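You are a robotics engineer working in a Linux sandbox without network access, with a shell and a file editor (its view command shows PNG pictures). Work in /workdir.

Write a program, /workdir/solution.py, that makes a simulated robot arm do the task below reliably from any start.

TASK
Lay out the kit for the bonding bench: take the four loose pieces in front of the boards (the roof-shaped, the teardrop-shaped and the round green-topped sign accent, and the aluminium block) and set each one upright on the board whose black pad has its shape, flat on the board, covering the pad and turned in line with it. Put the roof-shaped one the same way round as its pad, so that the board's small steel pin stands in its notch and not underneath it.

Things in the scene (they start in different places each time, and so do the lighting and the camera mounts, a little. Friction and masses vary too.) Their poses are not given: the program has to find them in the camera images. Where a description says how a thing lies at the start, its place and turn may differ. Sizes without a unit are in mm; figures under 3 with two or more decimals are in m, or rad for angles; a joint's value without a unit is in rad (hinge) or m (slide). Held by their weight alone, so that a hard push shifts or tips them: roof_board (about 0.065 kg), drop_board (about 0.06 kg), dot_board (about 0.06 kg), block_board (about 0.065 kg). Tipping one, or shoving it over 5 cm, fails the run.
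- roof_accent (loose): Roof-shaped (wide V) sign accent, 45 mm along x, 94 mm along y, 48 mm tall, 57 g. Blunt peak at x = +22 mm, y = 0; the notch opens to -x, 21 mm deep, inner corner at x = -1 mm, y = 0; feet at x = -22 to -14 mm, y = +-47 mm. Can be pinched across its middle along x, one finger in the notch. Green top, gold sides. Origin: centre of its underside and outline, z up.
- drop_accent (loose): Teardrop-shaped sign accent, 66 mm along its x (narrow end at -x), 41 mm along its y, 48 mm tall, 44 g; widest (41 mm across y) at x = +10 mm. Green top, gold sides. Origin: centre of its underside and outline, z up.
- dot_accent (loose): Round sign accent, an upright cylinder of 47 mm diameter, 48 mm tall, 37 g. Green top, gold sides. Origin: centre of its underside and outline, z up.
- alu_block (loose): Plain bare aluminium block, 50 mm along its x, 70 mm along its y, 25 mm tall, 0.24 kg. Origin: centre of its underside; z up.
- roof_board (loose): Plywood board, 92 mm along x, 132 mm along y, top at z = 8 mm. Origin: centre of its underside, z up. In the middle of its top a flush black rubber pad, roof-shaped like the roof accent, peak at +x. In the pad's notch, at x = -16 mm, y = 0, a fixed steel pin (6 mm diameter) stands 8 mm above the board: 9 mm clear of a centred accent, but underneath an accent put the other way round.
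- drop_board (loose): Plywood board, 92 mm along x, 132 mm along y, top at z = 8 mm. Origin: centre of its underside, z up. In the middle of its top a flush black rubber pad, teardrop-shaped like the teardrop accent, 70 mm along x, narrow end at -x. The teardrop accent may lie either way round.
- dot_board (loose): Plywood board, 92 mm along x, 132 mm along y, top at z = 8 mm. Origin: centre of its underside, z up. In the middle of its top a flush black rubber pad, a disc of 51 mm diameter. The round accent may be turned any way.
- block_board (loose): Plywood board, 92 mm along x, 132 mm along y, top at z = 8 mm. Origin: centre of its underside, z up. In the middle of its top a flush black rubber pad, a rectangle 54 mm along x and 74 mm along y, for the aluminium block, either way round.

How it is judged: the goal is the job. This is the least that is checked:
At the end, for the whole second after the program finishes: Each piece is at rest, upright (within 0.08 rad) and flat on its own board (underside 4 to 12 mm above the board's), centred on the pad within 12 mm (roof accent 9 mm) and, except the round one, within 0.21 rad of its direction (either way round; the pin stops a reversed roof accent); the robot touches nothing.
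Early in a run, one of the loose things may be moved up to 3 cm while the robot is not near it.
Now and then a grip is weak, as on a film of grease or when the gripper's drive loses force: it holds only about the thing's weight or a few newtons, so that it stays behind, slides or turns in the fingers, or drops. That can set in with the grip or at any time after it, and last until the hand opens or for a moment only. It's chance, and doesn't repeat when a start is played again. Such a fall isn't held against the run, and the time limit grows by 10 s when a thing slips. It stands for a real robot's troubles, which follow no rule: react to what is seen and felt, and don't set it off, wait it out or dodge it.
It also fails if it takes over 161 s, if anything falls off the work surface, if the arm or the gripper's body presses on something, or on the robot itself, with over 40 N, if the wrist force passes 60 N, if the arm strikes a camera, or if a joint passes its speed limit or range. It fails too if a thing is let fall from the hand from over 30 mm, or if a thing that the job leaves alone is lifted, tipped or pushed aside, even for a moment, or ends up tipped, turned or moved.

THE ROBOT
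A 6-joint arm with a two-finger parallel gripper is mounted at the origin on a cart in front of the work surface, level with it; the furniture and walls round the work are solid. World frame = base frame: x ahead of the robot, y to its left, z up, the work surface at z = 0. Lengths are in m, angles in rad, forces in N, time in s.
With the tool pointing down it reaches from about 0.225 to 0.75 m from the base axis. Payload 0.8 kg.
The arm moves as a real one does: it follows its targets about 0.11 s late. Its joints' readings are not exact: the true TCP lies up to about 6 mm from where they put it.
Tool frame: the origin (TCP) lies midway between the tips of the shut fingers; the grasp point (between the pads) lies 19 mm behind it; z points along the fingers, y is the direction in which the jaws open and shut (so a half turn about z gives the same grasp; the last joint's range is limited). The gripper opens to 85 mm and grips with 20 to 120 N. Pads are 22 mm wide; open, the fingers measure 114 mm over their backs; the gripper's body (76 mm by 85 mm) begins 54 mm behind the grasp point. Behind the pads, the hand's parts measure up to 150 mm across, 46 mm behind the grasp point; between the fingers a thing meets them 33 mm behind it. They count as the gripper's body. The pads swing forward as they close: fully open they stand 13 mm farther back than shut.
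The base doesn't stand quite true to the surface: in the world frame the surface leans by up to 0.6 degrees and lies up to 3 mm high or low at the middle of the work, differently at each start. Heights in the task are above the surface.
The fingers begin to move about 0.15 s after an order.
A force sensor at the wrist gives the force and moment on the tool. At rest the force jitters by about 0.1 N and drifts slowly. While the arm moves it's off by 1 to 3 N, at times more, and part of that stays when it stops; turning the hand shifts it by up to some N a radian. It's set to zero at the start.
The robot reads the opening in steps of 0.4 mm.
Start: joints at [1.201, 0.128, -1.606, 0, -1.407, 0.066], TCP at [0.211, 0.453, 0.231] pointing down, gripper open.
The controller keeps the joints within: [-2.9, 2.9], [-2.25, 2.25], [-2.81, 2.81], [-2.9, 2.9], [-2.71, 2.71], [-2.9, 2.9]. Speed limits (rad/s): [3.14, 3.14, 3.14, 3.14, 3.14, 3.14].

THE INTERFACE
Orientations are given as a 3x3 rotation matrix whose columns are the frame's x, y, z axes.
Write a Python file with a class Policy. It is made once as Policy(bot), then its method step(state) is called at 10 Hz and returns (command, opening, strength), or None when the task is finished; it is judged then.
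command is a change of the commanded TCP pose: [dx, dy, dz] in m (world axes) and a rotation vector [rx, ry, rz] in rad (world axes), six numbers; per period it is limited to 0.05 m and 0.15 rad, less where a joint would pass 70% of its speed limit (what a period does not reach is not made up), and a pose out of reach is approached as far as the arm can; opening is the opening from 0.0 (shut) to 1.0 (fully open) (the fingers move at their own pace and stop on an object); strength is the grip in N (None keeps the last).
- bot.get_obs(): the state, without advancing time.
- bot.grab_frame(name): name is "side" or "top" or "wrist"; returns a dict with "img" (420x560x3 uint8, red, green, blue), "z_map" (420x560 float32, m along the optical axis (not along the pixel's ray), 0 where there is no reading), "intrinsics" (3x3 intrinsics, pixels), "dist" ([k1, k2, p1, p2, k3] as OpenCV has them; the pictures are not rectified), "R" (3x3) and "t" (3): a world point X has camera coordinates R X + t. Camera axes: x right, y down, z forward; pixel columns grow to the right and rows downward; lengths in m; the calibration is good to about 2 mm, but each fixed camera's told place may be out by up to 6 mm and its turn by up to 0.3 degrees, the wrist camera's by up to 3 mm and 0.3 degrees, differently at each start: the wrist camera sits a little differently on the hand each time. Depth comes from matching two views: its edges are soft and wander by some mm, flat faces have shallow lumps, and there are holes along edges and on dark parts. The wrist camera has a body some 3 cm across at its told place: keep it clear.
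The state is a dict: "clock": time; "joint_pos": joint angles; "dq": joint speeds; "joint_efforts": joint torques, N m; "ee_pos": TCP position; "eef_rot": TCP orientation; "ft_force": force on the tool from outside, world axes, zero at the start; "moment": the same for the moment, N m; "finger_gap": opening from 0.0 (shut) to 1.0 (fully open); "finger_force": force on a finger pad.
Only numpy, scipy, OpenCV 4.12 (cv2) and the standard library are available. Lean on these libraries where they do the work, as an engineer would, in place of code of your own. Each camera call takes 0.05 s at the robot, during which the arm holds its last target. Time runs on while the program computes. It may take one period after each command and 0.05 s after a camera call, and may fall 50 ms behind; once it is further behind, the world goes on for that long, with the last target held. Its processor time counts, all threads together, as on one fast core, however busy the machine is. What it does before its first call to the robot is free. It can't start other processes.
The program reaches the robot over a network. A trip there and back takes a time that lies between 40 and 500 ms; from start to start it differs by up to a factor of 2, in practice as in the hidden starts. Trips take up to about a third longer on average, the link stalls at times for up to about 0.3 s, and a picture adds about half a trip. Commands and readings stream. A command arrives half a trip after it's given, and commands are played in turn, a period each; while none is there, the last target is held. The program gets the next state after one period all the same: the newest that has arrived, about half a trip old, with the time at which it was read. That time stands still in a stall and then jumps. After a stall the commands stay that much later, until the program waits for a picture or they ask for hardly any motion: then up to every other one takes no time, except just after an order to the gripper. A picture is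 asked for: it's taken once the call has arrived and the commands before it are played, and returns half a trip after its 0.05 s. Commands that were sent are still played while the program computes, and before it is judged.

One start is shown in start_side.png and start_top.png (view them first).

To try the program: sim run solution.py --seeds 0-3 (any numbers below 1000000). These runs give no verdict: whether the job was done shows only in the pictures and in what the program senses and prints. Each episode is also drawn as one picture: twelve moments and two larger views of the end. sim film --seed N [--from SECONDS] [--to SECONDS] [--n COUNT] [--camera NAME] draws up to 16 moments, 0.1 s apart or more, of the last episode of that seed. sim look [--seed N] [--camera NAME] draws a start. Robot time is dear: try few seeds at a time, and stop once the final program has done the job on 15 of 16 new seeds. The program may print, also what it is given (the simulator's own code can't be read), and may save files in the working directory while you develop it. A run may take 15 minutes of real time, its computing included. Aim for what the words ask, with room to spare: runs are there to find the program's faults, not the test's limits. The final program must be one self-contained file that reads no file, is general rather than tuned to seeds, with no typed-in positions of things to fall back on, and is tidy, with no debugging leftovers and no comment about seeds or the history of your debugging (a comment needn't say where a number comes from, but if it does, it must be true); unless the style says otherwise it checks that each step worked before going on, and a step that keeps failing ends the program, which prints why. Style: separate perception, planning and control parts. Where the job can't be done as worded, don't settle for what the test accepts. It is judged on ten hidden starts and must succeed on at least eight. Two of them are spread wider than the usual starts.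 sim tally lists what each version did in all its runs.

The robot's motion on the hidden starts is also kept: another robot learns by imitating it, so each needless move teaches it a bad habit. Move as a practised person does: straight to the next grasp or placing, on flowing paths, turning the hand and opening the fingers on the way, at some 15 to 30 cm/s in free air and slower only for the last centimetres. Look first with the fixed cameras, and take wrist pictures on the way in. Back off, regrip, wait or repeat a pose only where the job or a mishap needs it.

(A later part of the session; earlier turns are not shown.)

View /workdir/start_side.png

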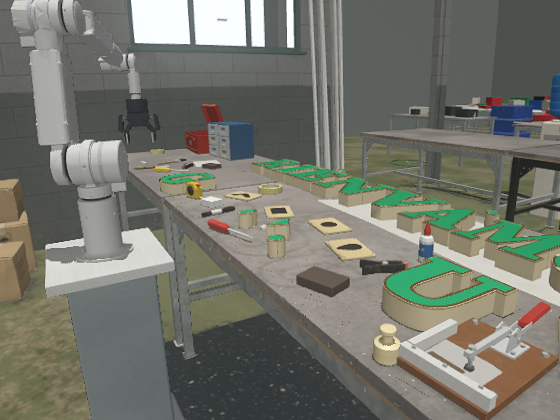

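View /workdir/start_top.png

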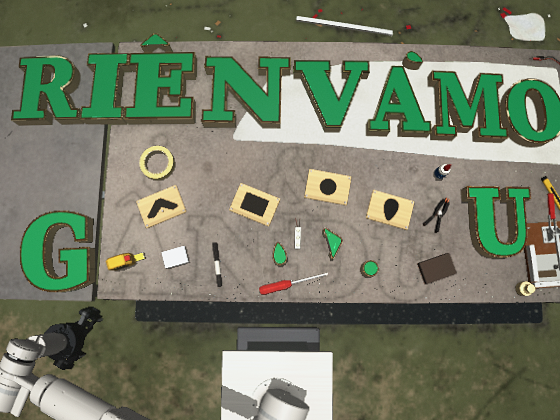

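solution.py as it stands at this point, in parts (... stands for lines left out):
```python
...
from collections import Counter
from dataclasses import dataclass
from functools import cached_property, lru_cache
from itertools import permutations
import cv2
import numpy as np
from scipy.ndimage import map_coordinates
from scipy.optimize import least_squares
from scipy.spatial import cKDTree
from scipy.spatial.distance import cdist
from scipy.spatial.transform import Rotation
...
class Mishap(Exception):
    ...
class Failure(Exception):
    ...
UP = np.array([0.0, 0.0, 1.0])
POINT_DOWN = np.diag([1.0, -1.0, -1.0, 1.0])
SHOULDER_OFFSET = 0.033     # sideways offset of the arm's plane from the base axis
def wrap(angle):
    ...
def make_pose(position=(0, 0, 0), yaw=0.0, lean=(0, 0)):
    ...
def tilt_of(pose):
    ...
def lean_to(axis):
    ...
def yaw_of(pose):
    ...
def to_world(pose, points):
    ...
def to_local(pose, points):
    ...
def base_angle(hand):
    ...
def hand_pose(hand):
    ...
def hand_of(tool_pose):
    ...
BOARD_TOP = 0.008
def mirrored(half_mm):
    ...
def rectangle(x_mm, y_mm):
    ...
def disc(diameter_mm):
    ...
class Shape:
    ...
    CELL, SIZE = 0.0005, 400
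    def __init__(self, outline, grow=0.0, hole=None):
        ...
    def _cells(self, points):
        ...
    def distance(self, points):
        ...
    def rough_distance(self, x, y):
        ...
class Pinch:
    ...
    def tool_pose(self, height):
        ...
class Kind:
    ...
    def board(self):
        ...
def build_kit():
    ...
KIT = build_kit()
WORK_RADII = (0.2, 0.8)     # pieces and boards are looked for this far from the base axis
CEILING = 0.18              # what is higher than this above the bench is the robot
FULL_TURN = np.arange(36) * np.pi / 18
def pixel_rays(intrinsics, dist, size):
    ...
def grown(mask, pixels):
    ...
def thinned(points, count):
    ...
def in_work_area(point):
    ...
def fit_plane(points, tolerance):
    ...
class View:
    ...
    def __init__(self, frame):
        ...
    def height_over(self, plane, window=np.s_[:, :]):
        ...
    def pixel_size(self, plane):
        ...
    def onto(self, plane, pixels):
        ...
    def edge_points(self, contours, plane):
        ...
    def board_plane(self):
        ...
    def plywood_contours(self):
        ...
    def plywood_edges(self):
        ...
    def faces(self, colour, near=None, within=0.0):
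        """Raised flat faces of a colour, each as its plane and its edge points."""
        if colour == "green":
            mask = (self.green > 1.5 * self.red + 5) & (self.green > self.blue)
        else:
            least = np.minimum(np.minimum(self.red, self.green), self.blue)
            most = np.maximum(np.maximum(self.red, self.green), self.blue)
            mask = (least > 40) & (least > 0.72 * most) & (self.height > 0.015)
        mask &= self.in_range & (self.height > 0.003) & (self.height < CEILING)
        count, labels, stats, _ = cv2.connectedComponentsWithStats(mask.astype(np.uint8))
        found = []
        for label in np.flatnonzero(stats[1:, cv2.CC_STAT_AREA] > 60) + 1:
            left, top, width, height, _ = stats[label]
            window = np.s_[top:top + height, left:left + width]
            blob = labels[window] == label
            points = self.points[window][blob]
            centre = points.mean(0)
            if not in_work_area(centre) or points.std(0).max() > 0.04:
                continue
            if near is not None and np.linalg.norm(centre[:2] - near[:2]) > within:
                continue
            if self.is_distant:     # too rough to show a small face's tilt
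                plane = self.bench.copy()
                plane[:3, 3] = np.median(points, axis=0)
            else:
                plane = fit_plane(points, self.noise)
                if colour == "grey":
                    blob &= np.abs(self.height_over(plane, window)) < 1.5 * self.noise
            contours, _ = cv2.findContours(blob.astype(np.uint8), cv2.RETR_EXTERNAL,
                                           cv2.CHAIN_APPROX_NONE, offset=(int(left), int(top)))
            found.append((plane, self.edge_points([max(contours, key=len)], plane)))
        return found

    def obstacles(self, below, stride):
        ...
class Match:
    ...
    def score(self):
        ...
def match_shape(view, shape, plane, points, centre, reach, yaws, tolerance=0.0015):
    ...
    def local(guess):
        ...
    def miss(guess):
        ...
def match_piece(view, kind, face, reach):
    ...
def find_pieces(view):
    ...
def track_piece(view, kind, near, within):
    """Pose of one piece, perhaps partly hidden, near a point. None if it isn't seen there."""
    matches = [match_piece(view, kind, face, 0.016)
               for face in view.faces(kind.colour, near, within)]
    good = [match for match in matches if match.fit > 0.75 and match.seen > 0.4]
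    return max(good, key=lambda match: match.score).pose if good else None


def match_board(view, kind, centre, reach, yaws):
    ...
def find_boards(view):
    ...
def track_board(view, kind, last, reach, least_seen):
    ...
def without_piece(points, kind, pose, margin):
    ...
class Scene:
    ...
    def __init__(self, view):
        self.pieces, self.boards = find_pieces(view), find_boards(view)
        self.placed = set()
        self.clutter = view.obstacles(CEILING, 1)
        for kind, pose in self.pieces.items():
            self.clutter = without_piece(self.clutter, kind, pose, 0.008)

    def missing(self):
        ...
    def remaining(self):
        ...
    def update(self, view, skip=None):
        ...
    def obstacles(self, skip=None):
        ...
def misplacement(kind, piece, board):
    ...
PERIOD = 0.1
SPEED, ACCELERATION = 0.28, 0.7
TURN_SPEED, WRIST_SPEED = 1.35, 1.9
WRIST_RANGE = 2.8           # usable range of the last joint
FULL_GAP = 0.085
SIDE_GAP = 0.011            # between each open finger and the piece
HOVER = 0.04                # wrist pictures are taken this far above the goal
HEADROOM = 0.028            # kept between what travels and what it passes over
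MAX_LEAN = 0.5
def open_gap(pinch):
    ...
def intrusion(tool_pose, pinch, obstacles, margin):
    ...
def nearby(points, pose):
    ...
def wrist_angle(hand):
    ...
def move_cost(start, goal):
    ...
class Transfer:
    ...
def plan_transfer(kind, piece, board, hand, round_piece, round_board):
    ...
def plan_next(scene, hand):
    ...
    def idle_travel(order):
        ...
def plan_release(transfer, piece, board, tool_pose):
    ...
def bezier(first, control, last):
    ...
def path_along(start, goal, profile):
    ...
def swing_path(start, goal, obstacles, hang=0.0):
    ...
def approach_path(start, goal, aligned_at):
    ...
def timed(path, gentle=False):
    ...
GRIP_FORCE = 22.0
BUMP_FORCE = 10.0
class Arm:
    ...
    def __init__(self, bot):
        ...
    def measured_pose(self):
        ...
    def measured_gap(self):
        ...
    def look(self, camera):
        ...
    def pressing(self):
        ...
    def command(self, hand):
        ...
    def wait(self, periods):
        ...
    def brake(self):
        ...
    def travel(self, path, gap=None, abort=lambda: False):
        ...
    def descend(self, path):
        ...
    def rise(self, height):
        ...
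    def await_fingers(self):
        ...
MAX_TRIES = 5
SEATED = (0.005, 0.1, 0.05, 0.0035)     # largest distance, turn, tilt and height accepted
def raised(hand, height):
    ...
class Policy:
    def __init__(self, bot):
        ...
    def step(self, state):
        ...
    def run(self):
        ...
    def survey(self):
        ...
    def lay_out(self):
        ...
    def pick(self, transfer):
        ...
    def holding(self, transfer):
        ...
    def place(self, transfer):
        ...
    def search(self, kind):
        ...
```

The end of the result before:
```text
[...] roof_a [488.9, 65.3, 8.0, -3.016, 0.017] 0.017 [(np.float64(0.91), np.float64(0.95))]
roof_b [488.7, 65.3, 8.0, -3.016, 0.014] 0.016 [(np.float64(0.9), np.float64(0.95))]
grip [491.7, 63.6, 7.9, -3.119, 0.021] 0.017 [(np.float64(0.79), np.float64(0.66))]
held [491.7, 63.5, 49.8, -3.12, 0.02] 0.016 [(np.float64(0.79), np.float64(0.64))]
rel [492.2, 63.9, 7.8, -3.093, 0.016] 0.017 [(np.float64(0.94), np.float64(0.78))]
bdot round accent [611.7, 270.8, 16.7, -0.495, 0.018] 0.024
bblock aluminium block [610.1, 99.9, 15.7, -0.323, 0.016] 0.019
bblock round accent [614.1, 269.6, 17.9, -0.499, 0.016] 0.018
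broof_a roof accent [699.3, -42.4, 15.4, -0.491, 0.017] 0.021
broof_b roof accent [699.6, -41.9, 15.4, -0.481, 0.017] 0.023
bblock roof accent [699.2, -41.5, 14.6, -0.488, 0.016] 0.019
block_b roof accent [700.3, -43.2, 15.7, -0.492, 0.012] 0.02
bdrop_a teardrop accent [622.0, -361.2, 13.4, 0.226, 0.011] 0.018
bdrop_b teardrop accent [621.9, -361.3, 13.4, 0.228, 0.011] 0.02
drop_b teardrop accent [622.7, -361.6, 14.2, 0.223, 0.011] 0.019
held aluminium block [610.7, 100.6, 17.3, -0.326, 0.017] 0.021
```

```bash
cd /workdir; python3 - <<'E'
s=open('solution.py').read()
s=s.replace("""            if self.is_distant:     # too rough to show a small face's tilt
                plane = self.bench.copy()
                plane[:3, 3] = np.median(points, axis=0)
            else:
                plane = fit_plane(points, self.noise)
""","""            plane = self.bench.copy()
            plane[:3, 3] = np.median(points, axis=0)
            if not self.is_distant:     # distant depth is too rough to show a small face's tilt
                fitted = fit_plane(points, self.noise)
                plane[:3, 3] = fitted[:3, 3]
                if tilt_of(np.linalg.inv(plane) @ fitted) > 0.035:
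                    plane = fitted
""")
s=s.replace("without_piece(self.clutter, kind, pose, 0.008)","without_piece(self.clutter, kind, pose, 0.014)")
s=s.replace("match.fit > 0.75 and","match.fit > 0.65 and")
open('solution.py','w').write(s)
E
cat > devtail.py <<'E'


# ---- development logging (not part of the solution)
import pickle as _pk, os as _os, time as _tm
_P=Policy
class _Bot:
    def __init__(s,b): s.b=b; s.fr=[]
    def get_obs(s): return s.b.get_obs()
    def grab_frame(s,n):
        f=s.b.grab_frame(n); s.fr.append((n,s.b.get_obs()['clock'],f)); return f
_mis=misplacement
def misplacement(k,p,b):
    r=_mis(k,p,b); _LOG.append(('mis',k.name,np.round(r,4).tolist())); return r
_LOG=[]
class Policy(_P):
    def __init__(s,bot):
        s.b=_Bot(bot); s.log=[]; super().__init__(s.b)
    def hook(s,st,c): return c
    def step(s,st):
        t=_tm.process_time()
        try: c=s.hook(st,super().step(st))
        except Exception:
            import traceback; print(traceback.format_exc()); c=None
        s.log.append((st,s.arm.hand.copy(),s.arm.gap,_tm.process_time()-t,c))
        if c is None:
            _pk.dump((s.b.fr,s.log,_LOG),open('/workdir/logs/last.pkl','wb'))
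        return c
E
mkdir -p logs; cat > go.sh <<'E'
#!/bin/bash
# usage: go.sh [extra.py] seeds...
X=""; if [[ $1 == *.py ]]; then X=$1; shift; fi
cat solution.py devtail.py $X > dev.py
for s in "$@"; do rm -f logs/last.pkl; sim run dev.py --seeds $s-$s | grep -v '^1 run'; mv logs/last.pkl logs/$s.pkl; python3 summ.py $s; done
E
cat > summ.py <<'E'
import pickle,sys,numpy as np
fr,log,L=pickle.load(open(f'logs/{sys.argv[1]}.pkl','rb'))
sh=lambda n:n.split()[0][:5]
print('   seat:',' | '.join(f"{sh(n)} {r[0]*1e3:.1f} {r[1]:.2f} {r[2]:.2f} {r[3]*1e3:.1f}" for _,n,r in L if True)[-2000:] if len(sys.argv)>2 else ' | '.join(f"{sh(n)} {r[0]*1e3:.1f}mm {r[1]:.2f}" for n,r in {n:r for _,n,r in L}.items()))
low=[round(st['clock'],1) for (st,h,g,dt,c),(p,*_) in zip(log[1:],log) if g==0 and st['finger_gap']>.1 and st['finger_force']<12 and abs(st['finger_gap']-p['finger_gap'])<.01 and st['finger_force']>0]
print('   pics',len(fr),'cpu max',round(max(l[3] for l in log[1:-1]),2),'weak-force at',low[:1],len(low))
E
chmod +x go.sh; ./go.sh 0 1; python3 summ.py 0 v
```

```text
seed 0: ran (34.79 s, 0.75 s of it while the program computed)
  peaks (forces smoothed over 0.04 s; joint_speed as a share of its limit): {'wrist_N': 6.72, 'joint_speed': 0.45}
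  printed:
    All four pieces are on their pads.
seed 0 drawn, picture: /workdir/pics/film_19_0.png
   seat: roof 2.2mm 0.04 | teard 0.6mm 0.00 | alumi 0.8mm 0.00 | round 1.5mm 0.00
   pics 19 cpu max 0.17 weak-force at [29.4] 1
seed 1: ran (36.8 s, 0.77 s of it while the program computed)
  peaks (forces smoothed over 0.04 s; joint_speed as a share of its limit): {'wrist_N': 14.08, 'joint_speed': 0.42}
  printed:
    All four pieces are on their pads.
seed 1 drawn, picture: /workdir/pics/film_20_1.png
   seat: teard 4.2mm 0.01 | round 2.2mm 0.00 | alumi 0.6mm 0.00 | roof 3.2mm 0.05
   pics 19 cpu max 0.16 weak-force at [] 0
   seat: roof 235.2 2.52 0.00 -8.7 | teard 170.3 1.09 0.00 -6.8 | alumi 149.7 0.56 0.00 -8.4 | round 0.4 0.00 0.00 0.7 | teard 169.9 1.09 0.00 -8.3 | round 2.2 0.00 0.00 -2.1 | alumi 0.3 0.00 0.00 -0.4 | teard 170.6 1.08 0.00 -8.1 | round 1.7 0.00 0.00 0.0 | alumi 1.4 0.01 0.00 -1.8 | roof 0.1 0.02 0.00 0.4 | roof 1.9 0.04 0.00 -0.9 | round 1.7 0.00 0.00 -1.0 | alumi 2.1 0.01 0.00 -1.5 | teard 0.6 0.00 0.00 0.6 | roof 2.2 0.04 0.00 -1.9 | round 1.5 0.00 0.00 0.3 | alumi 0.8 0.00 0.00 -2.2
   pics 19 cpu max 0.17 weak-force at [29.4] 1
```

View /workdir/pics/film_20_1.png

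```bash
cd /workdir; cat > plot.py <<'E'
import pickle,sys,numpy as np,cv2
fr,log,L=pickle.load(open(f'logs/{sys.argv[1]}.pkl','rb'))
t=np.array([l[0]['clock'] for l in log]); P=np.array([l[0]['ee_pos'] for l in log]); H=np.array([l[1] for l in log])
W=1600; im=np.full((1250,W,3),255,np.uint8)
def pl(row,ys,lo,hi,name,cols=((200,0,0),(0,0,200),(0,140,0))):
    y0=row*150; cv2.line(im,(0,y0+149),(W,y0+149),(0,0,0)); cv2.putText(im,f'{name} {lo}..{hi}',(5,y0+15),0,.5,(0,0,0))
    for y,c in zip(ys,cols):
        cv2.polylines(im,[np.c_[t/t[-1]*W,y0+149-(np.clip(y,lo,hi)-lo)/(hi-lo)*145].astype(np.int32)],False,c,1,cv2.LINE_AA)
for n,c,f in fr: cv2.line(im,(int(c/t[-1]*W),0),(int(c/t[-1]*W),750),(200,200,200) if n=='wrist' else (150,220,255))
v=np.r_[0,np.linalg.norm(np.diff(P,axis=0),axis=1)/np.maximum(np.diff(t),1e-3)]
pl(0,[v],0,.4,'speed'); pl(1,[P[:,2],H[:,2]],0,.25,'z'); pl(2,[np.array([l[0]['joint_pos'][5] for l in log])],-3,3,'q6')
pl(3,[np.array([l[0]['finger_gap']*85 for l in log]),np.array([l[0]['finger_force'] for l in log])],0,85,'gap,ff')
pl(4,[np.array([l[0]['ft_force'][2] for l in log])],-10,20,'fz')
for s in range(0,int(t[-1]),5): cv2.putText(im,str(s),(int(s/t[-1]*W),765),0,.5,(0,0,0))
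cv2.polylines(im,[np.c_[400-P[:,1]*800,1400-P[:,0]*800].astype(np.int32)],False,(200,0,0),1,cv2.LINE_AA)
cv2.polylines(im,[np.c_[1200-P[:,1]*800,1200-P[:,2]*1600].astype(np.int32)],False,(200,0,0),1,cv2.LINE_AA)
cv2.imwrite('m.png',im)
E
python3 plot.py 1; python3 summ.py 1 v
cat > wr.py <<'E'
import pickle,sys,numpy as np,cv2
fr,log,L=pickle.load(open(f'logs/{sys.argv[1]}.pkl','rb'))
lo,hi=(float(sys.argv[2]),float(sys.argv[3])) if len(sys.argv)>2 else (2,999)
ims=[]
for n,c,f in fr:
    if lo<=c<=hi and (n=='wrist' or len(sys.argv)>2):
        im=f['img'][...,::-1].copy(); cv2.putText(im,f'{c:.1f}',(5,25),0,.8,(0,255,255),2); ims.append(cv2.resize(im,None,fx=.8,fy=.8))
ims=ims[:15]
while len(ims)%3: ims.append(ims[0]*0)
cv2.imwrite('m2.png',np.vstack([np.hstack(ims[i:i+3]) for i in range(0,len(ims),3)]))
E
python3 wr.py 1
```

View /workdir/m.png

View /workdir/m2.png

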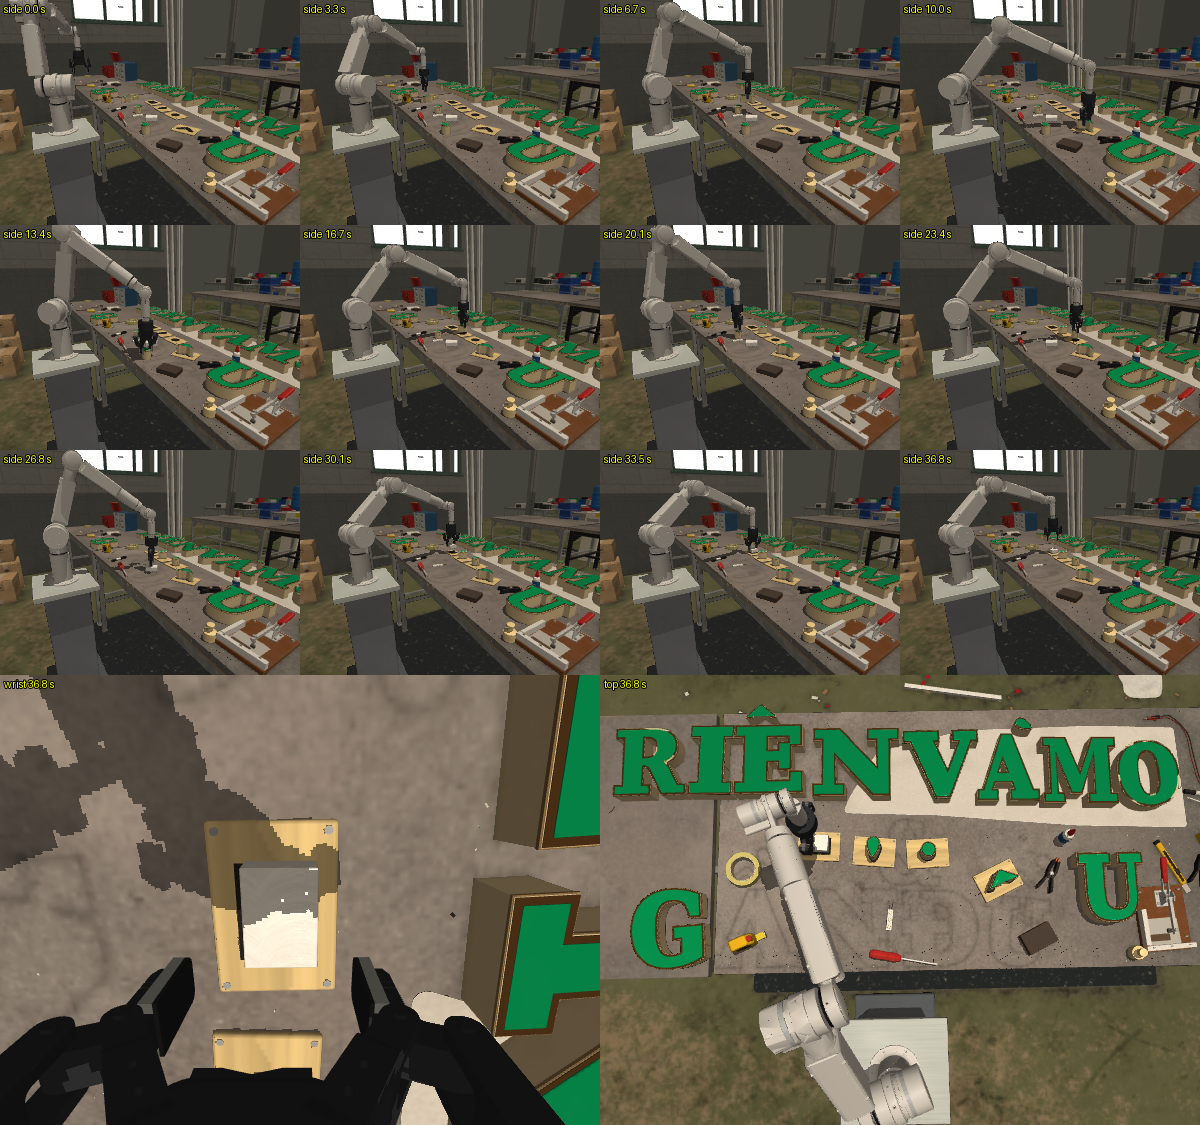

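```text
   seat: teard 421.5 1.47 0.00 -9.0 | round 251.3 0.00 0.00 -7.0 | alumi 376.6 1.07 0.00 -7.4 | roof 0.5 0.01 0.00 1.3 | roof 2.4 0.06 0.00 0.5 | round 251.1 0.00 0.00 -8.2 | alumi 378.7 1.05 0.00 -8.3 | teard 2.8 0.01 0.00 1.3 | roof 2.6 0.06 0.00 -1.3 | teard 3.9 0.02 0.00 0.9 | alumi 377.5 1.05 0.00 -9.2 | round 0.2 0.00 0.00 1.3 | roof 2.7 0.05 0.00 -0.5 | teard 4.5 0.01 0.00 0.2 | round 2.0 0.00 0.00 -0.8 | alumi 0.6 0.00 0.00 0.3 | roof 3.2 0.05 0.00 -1.5 | teard 4.2 0.01 0.00 0.9 | round 2.2 0.00 0.00 -1.6
   pics 19 cpu max 0.16 weak-force at [] 0
```

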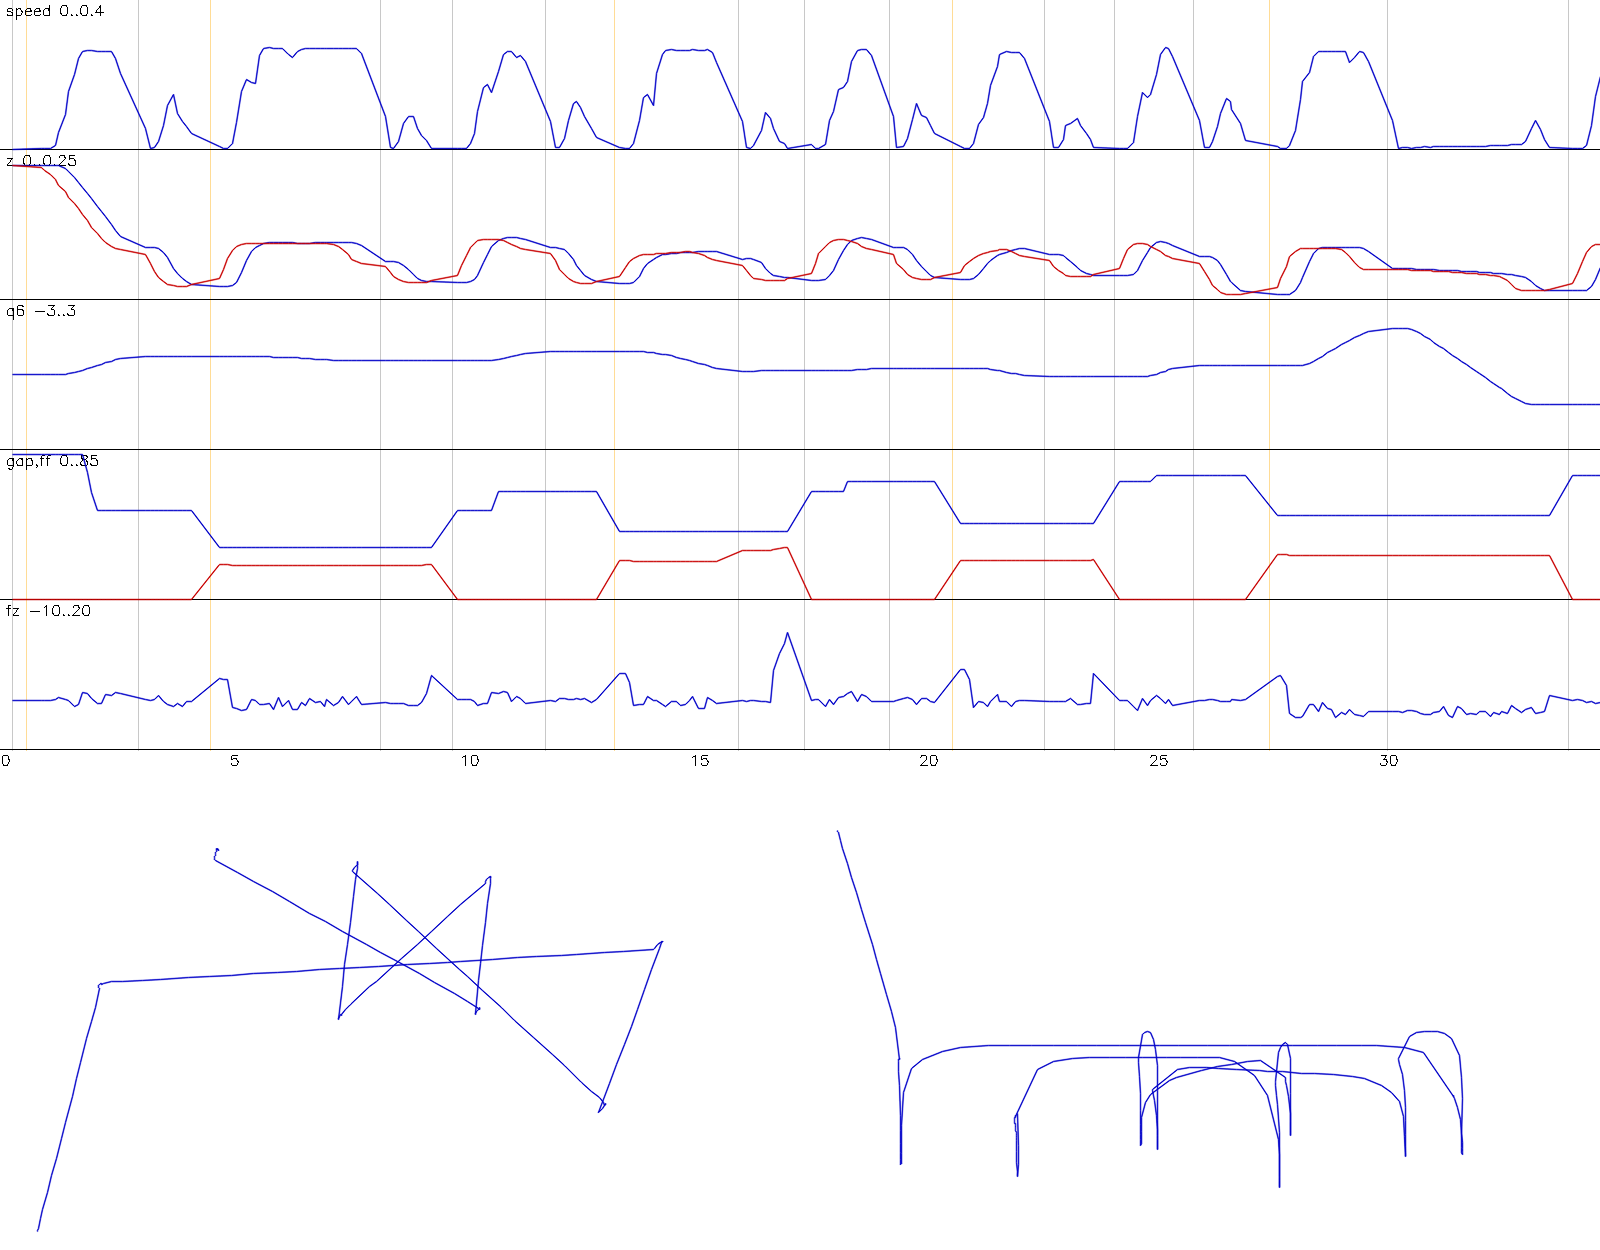

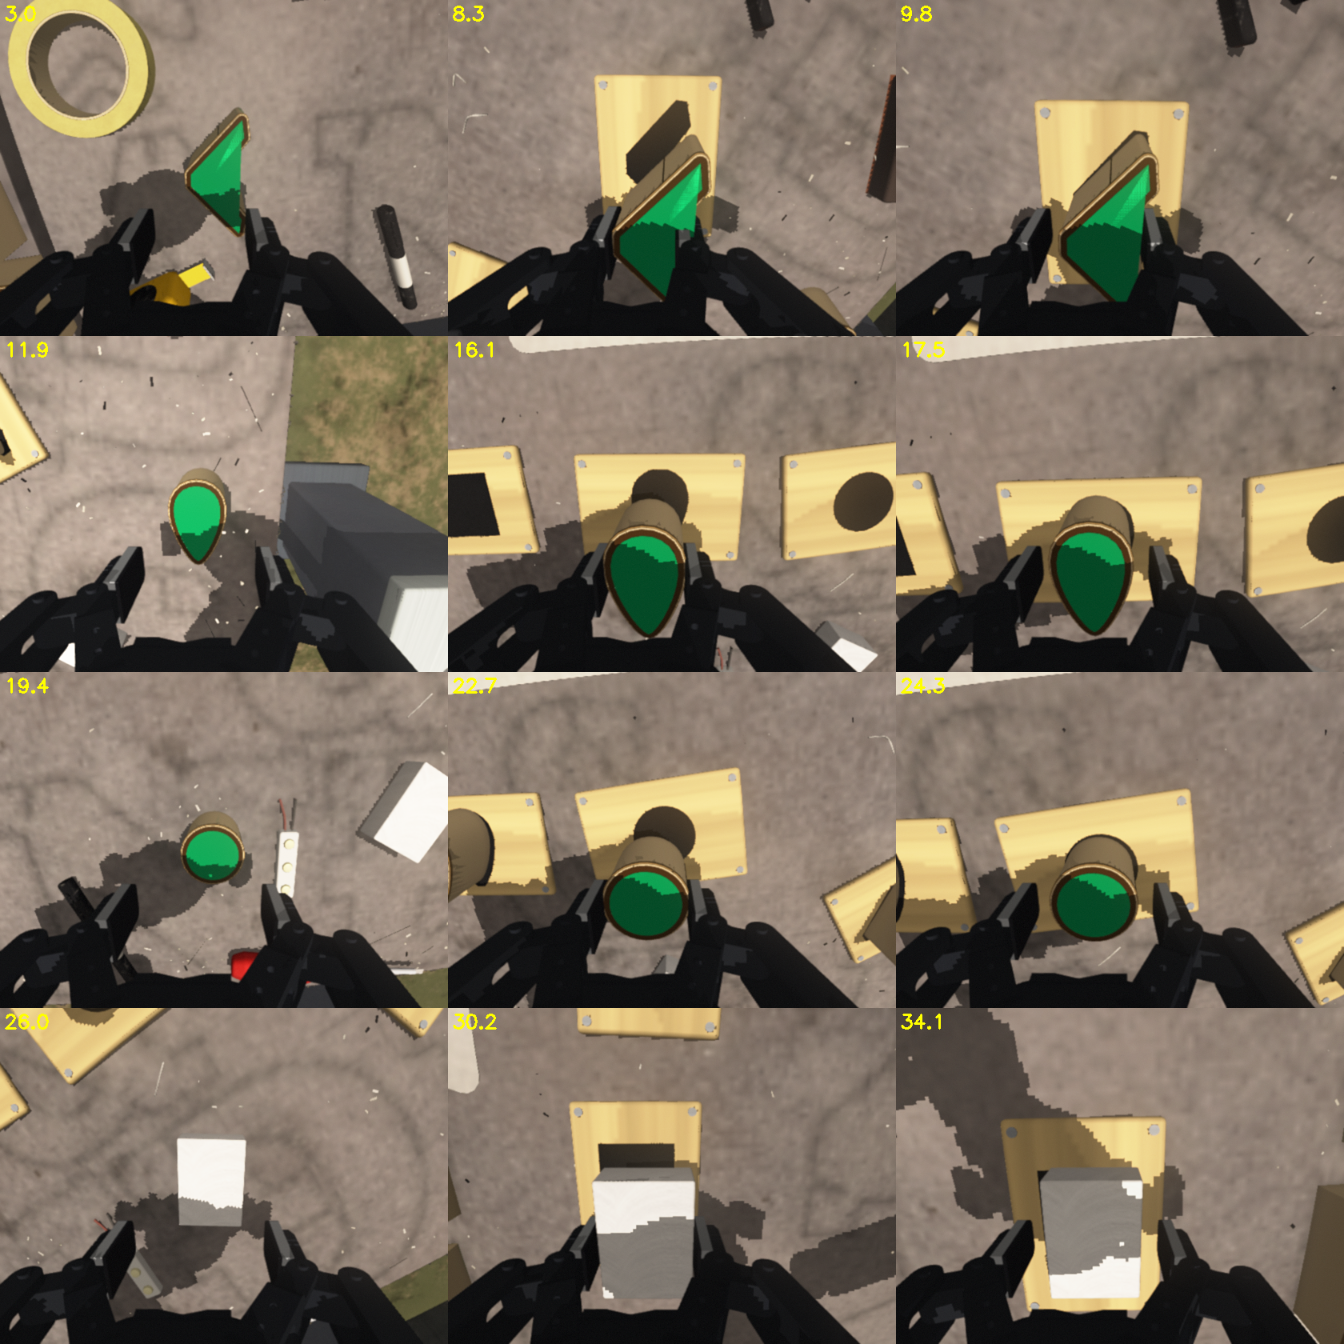

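```bash
cd /workdir; cat > tr.py <<'E'
import pickle,sys,numpy as np
np.set_printoptions(precision=4,suppress=True,linewidth=200)
fr,log,L=pickle.load(open(f'logs/{sys.argv[1]}.pkl','rb'))
for st,h,g,dt,c in log:
    if float(sys.argv[2])<=st['clock']<=float(sys.argv[3]): print(f"{st['clock']:.2f}",h,st['ee_pos'],f"{g*1000:.0f} gap {st['finger_gap']*85:.1f} ff {st['finger_force']:.1f}",st['ft_force'].round(1),f"{dt:.2f}")
E
python3 tr.py 1 14.8 18.3; python3 tr.py 1 8 10.2;  python3 tr.py 0 28.5 30.5
python3 - <<'E'
import pickle,numpy as np,solution as S
fr,log,L=pickle.load(open('logs/1.pkl','rb'))
def d(p): return None if p is None else (p[:3,3]*1000).round(1).tolist()+[round(S.yaw_of(p),3),round(S.tilt_of(p),3)]
sc=S.Scene(S.View(fr[1][2]))
for n,c,f in fr:
    if n=='wrist' and 15<c<18:
        v=S.View(f); k=S.KIT[1]; print(c,d(v.pose),d(S.track_piece(v,k,sc.boards[k][:3,3],.06)),d(S.track_board(v,k,sc.boards[k],.044,.25)))
E
```

```text
14.81 [ 0.5797 -0.0292  0.0805 -0.4964  0.0006  0.0062] [ 0.4903 -0.1264  0.0793] 0 gap 39.8 ff 22.2 [-8.5  3.6 -0.9] 0.00
14.93 [ 0.5982 -0.0091  0.0811 -0.4035  0.0011  0.0069] [ 0.5119 -0.103   0.08  ] 0 gap 39.8 ff 22.2 [-8.6  2.1 -0.8] 0.00
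15.02 [ 0.6167  0.0109  0.0811 -0.3106  0.0016  0.0077] [ 0.5288 -0.0846  0.0805] 0 gap 39.8 ff 22.2 [-8.8  1.4  0.1] 0.00
15.07 [ 0.6333  0.0288  0.0802 -0.2275  0.002   0.0084] [ 0.5381 -0.0746  0.0809] 0 gap 39.8 ff 22.2 [-8.1  2.4  0.8] 0.00
15.21 [ 0.6461  0.0427  0.0783 -0.1631  0.0023  0.0089] [ 0.5643 -0.0462  0.0817] 0 gap 39.8 ff 22.2 [-8.9  0.8 -1.6] 0.00
15.32 [ 0.6551  0.0524  0.0752 -0.1178  0.0026  0.0093] [ 0.5858 -0.0228  0.0823] 0 gap 39.8 ff 22.2 [-7.5  0.9 -1.6] 0.00
15.40 [ 0.66    0.0577  0.0709 -0.0933  0.0027  0.0095] [ 0.5997 -0.0078  0.0827] 0 gap 39.8 ff 22.2 [-6.6  0.6  0.6] 0.00
15.51 [ 0.6608  0.0586  0.068  -0.0893  0.0027  0.0095] [0.6193 0.0135 0.0826] 0 gap 39.8 ff 22.2 [-6.5  1.7  0. ] 0.00
15.59 [ 0.6624  0.0575  0.0658 -0.095   0.0027  0.009 ] [0.6327 0.0282 0.0817] 0 gap 39.8 ff 22.2 [-7.5  0.9 -0.5] 0.08
16.17 [ 0.6664  0.0547  0.0585 -0.1095  0.0025  0.0079] [0.6605 0.0589 0.0689] 0 gap 39.8 ff 28.4 [-6.2 -0.1  0. ] 0.00
16.26 [ 0.6688  0.053   0.0485 -0.1182  0.0024  0.0072] [0.6608 0.059  0.0691] 0 gap 39.8 ff 28.4 [-6.3 -0.3 -0.1] 0.00
16.33 [ 0.6688  0.0529  0.0412 -0.1184  0.0024  0.0072] [0.6609 0.059  0.0691] 0 gap 39.8 ff 28.4 [-6.3 -0.2 -0. ] 0.00
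16.41 [ 0.6688  0.053   0.0361 -0.1184  0.0024  0.0072] [0.6613 0.059  0.0687] 0 gap 39.8 ff 28.4 [-6.4 -0.2  0. ] 0.00
16.57 [ 0.6688  0.053   0.0329 -0.1184  0.0024  0.0072] [0.6655 0.0565 0.0621] 0 gap 39.8 ff 28.5 [-6.8 -0.  -0.2] 0.00
16.67 [ 0.6688  0.053   0.0314 -0.1184  0.0024  0.0072] [0.6683 0.0542 0.0526] 0 gap 39.8 ff 28.5 [-6.1 -0.9 -0.1] 0.00
16.77 [ 0.6688  0.053   0.0314 -0.1184  0.0024  0.0072] [0.6693 0.0533 0.0442] 0 gap 39.8 ff 28.5 [-6.1 -0.3 -0.4] 0.00
16.84 [ 0.6688  0.053   0.0314 -0.1184  0.0024  0.0072] [0.6696 0.0533 0.04  ] 63 gap 39.8 ff 29.3 [-4.2 -0.1  6.2] 0.00
16.97 [ 0.6688  0.053   0.0314 -0.1184  0.0024  0.0072] [0.6714 0.0532 0.0381] 63 gap 39.8 ff 29.5 [-4.7 -0.9  9.8] 0.00
17.07 [ 0.6688  0.053   0.0314 -0.1184  0.0024  0.0072] [0.6725 0.0532 0.0369] 63 gap 39.8 ff 29.9 [-4.2 -0.7 11.8] 0.00
17.13 [ 0.6688  0.053   0.0348 -0.1184  0.0024  0.0072] [0.6725 0.0532 0.0369] 63 gap 39.8 ff 30.1 [-5.6 -0.2 14.2] 0.06
17.66 [ 0.6688  0.053   0.0448 -0.1184  0.0024  0.0072] [0.6688 0.053  0.0315] 63 gap 62.8 ff 0.0 [-6.3 -0.   0. ] 0.00
17.76 [ 0.6688  0.053   0.0616 -0.1184  0.0024  0.0072] [0.6688 0.053  0.0315] 63 gap 62.8 ff 0.0 [-6.1  0.1  0.1] 0.00
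17.81 [ 0.6676  0.0531  0.0786 -0.1184  0.0024  0.0072] [0.6688 0.053  0.0315] 63 gap 62.8 ff 0.0 [-6.2  0.   0.3] 0.00
17.96 [ 0.6553  0.0546  0.0906 -0.1184  0.0025  0.0073] [0.6677 0.0529 0.0331] 69 gap 62.8 ff 0.0 [-6.3  0.2 -1.2] 0.00
18.05 [ 0.6325  0.0575  0.0979 -0.1184  0.0026  0.0074] [0.6677 0.0529 0.0403] 69 gap 62.8 ff 0.0 [-5.9  0.4  0.2] 0.00
18.14 [ 0.6055  0.0608  0.1013 -0.1184  0.0028  0.0076] [0.6684 0.053  0.0497] 69 gap 62.8 ff 0.0 [-5.9  0.2 -0.8] 0.00
18.26 [ 0.5783  0.0642  0.1024 -0.1184  0.0029  0.0077] [0.6681 0.053  0.0687] 69 gap 62.8 ff 0.0 [-5.   0.3  0.7] 0.00
8.38 [ 0.5695 -0.3246  0.0553 -1.1149  0.0023  0.0089] [ 0.5629 -0.3172  0.0649] 0 gap 30.0 ff 19.7 [-8.8  4.6 -0.3] 0.00
8.49 [ 0.5726 -0.3279  0.0456 -1.1151  0.002   0.0089] [ 0.5632 -0.3174  0.065 ] 0 gap 30.0 ff 19.7 [-8.6  4.8 -0.6] 0.00
8.57 [ 0.5727 -0.328   0.0381 -1.1151  0.002   0.0089] [ 0.5633 -0.3174  0.0649] 0 gap 30.0 ff 19.7 [-9.1  4.8 -0.5] 0.00
8.68 [ 0.5726 -0.328   0.033  -1.1151  0.002   0.0089] [ 0.565  -0.3183  0.0635] 0 gap 30.0 ff 19.7 [-9.3  5.  -0.6] 0.00
8.79 [ 0.5726 -0.328   0.0297 -1.1151  0.002   0.0089] [ 0.5693 -0.3224  0.0579] 0 gap 30.0 ff 19.7 [-8.1  4.6 -0.5] 0.00
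8.89 [ 0.5726 -0.328   0.0282 -1.1151  0.002   0.0089] [ 0.572  -0.3258  0.0502] 0 gap 30.0 ff 19.7 [-8.8  3.8 -1. ] 0.00
8.99 [ 0.5726 -0.328   0.0282 -1.1151  0.002   0.0089] [ 0.5729 -0.3274  0.0415] 0 gap 30.0 ff 19.7 [-8.7  4.4 -1.1] 0.00
9.09 [ 0.5726 -0.328   0.0282 -1.1151  0.002   0.0089] [ 0.5732 -0.3278  0.0359] 52 gap 30.0 ff 19.7 [-8.7  4.4 -1. ] 0.00
9.18 [ 0.5726 -0.328   0.0282 -1.1151  0.002   0.0089] [ 0.5731 -0.3277  0.0324] 52 gap 30.0 ff 19.7 [-8.4  4.7 -0.5] 0.00
9.28 [ 0.5726 -0.328   0.0282 -1.1151  0.002   0.0089] [ 0.5729 -0.3277  0.03  ] 52 gap 30.0 ff 20.0 [-8.8  5.7  1.5] 0.00
9.39 [ 0.5726 -0.328   0.0315 -1.1151  0.002   0.0089] [ 0.5731 -0.3278  0.03  ] 52 gap 30.0 ff 20.1 [-9.8  6.2  5.2] 0.08
9.95 [ 0.5726 -0.328   0.041  -1.1151  0.002   0.0089] [ 0.5728 -0.3278  0.0286] 52 gap 51.9 ff 0.0 [-8.7  4.8  0.3] 0.00
10.04 [ 0.5726 -0.328   0.057  -1.1151  0.002   0.0089] [ 0.5727 -0.3278  0.0286] 52 gap 51.9 ff 0.0 [-8.5  4.7  0.3] 0.00
10.15 [ 0.5725 -0.3279  0.0752 -1.1153  0.002   0.0089] [ 0.5727 -0.3278  0.0286] 52 gap 51.9 ff 0.0 [-8.4  4.7  0.3] 0.00
28.75 [ 0.5005 -0.2634  0.0731 -0.8203  0.0046 -0.0125] [ 0.4941 -0.2586  0.0354] 0 gap 39.8 ff 23.1 [  4.6 -12.1   5.3] 0.00
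28.85 [ 0.5113 -0.2713  0.0797 -0.731   0.0047 -0.0114] [ 0.4941 -0.2586  0.0354] 0 gap 39.8 ff 23.1 [  4.9 -12.1   5. ] 0.00
28.94 [ 0.5255 -0.2817  0.0845 -0.6137  0.0049 -0.0101] [ 0.4933 -0.2582  0.0361] 0 gap 39.8 ff 22.6 [  5.4 -12.4  -0.6] 0.00
29.05 [ 0.5414 -0.2932  0.0877 -0.4824  0.005  -0.0086] [ 0.4921 -0.2576  0.0431] 0 gap 39.8 ff 22.6 [  5.1 -12.3  -1. ] 0.00
29.14 [ 0.5573 -0.3048  0.0898 -0.3512  0.0052 -0.0071] [ 0.4932 -0.2581  0.0558] 0 gap 39.8 ff 22.6 [  5.6 -13.   -0.2] 0.00
29.25 [ 0.5732 -0.3164  0.0911 -0.2199  0.0053 -0.0056] [ 0.4993 -0.2611  0.0706] 0 gap 39.8 ff 22.6 [  4.1 -12.2  -0.1] 0.00
29.35 [ 0.5891 -0.328   0.0918 -0.0888  0.0055 -0.004 ] [ 0.5091 -0.2674  0.0799] 0 gap 39.8 ff 22.5 [  4.9 -11.2   1.1] 0.00
29.44 [ 0.6032 -0.3383  0.0915  0.0276  0.0056 -0.0027] [ 0.5208 -0.2757  0.0851] 0 gap 40.2 ff 4.7 [  5.6 -10.6   1.1] 0.00
29.51 [ 0.6141 -0.3462  0.0902  0.1179  0.0057 -0.0017] [ 0.5306 -0.2829  0.0877] 0 gap 39.4 ff 27.4 [ 5.2 -8.8 -1. ] 0.00
29.64 [ 0.6219 -0.3519  0.0878  0.1817  0.0058 -0.0009] [ 0.5516 -0.2982  0.0913] 0 gap 39.4 ff 27.5 [ 6.2 -8.5 -2.1] 0.00
29.72 [ 0.6261 -0.355   0.084   0.2169  0.0059 -0.0005] [ 0.5635 -0.3069  0.0925] 0 gap 39.4 ff 27.5 [ 6.3 -8.  -1.7] 0.00
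29.82 [ 0.6269 -0.3555  0.0812  0.2231  0.0059 -0.0005] [ 0.5807 -0.3194  0.0937] 0 gap 39.4 ff 27.5 [ 7.1 -5.2 -0.1] 0.00
29.93 [ 0.6274 -0.356   0.0793  0.2208  0.0019  0.012 ] [ 0.5959 -0.3304  0.094 ] 0 gap 39.4 ff 27.5 [ 7.8 -5.3 -1.8] 0.04
16.0667 [735.6, 40.0, 214.3, -1.682, 2.83] [652.6, 60.8, 49.4, -0.069, 0.003] [662.1, 56.1, 9.0, -0.09, 0.003]
17.5167 [744.8, 33.7, 174.2, -1.701, 2.832] [664.9, 56.6, 10.3, -0.1, 0.004] [662.7, 56.0, 9.1, -0.095, 0.004]
```

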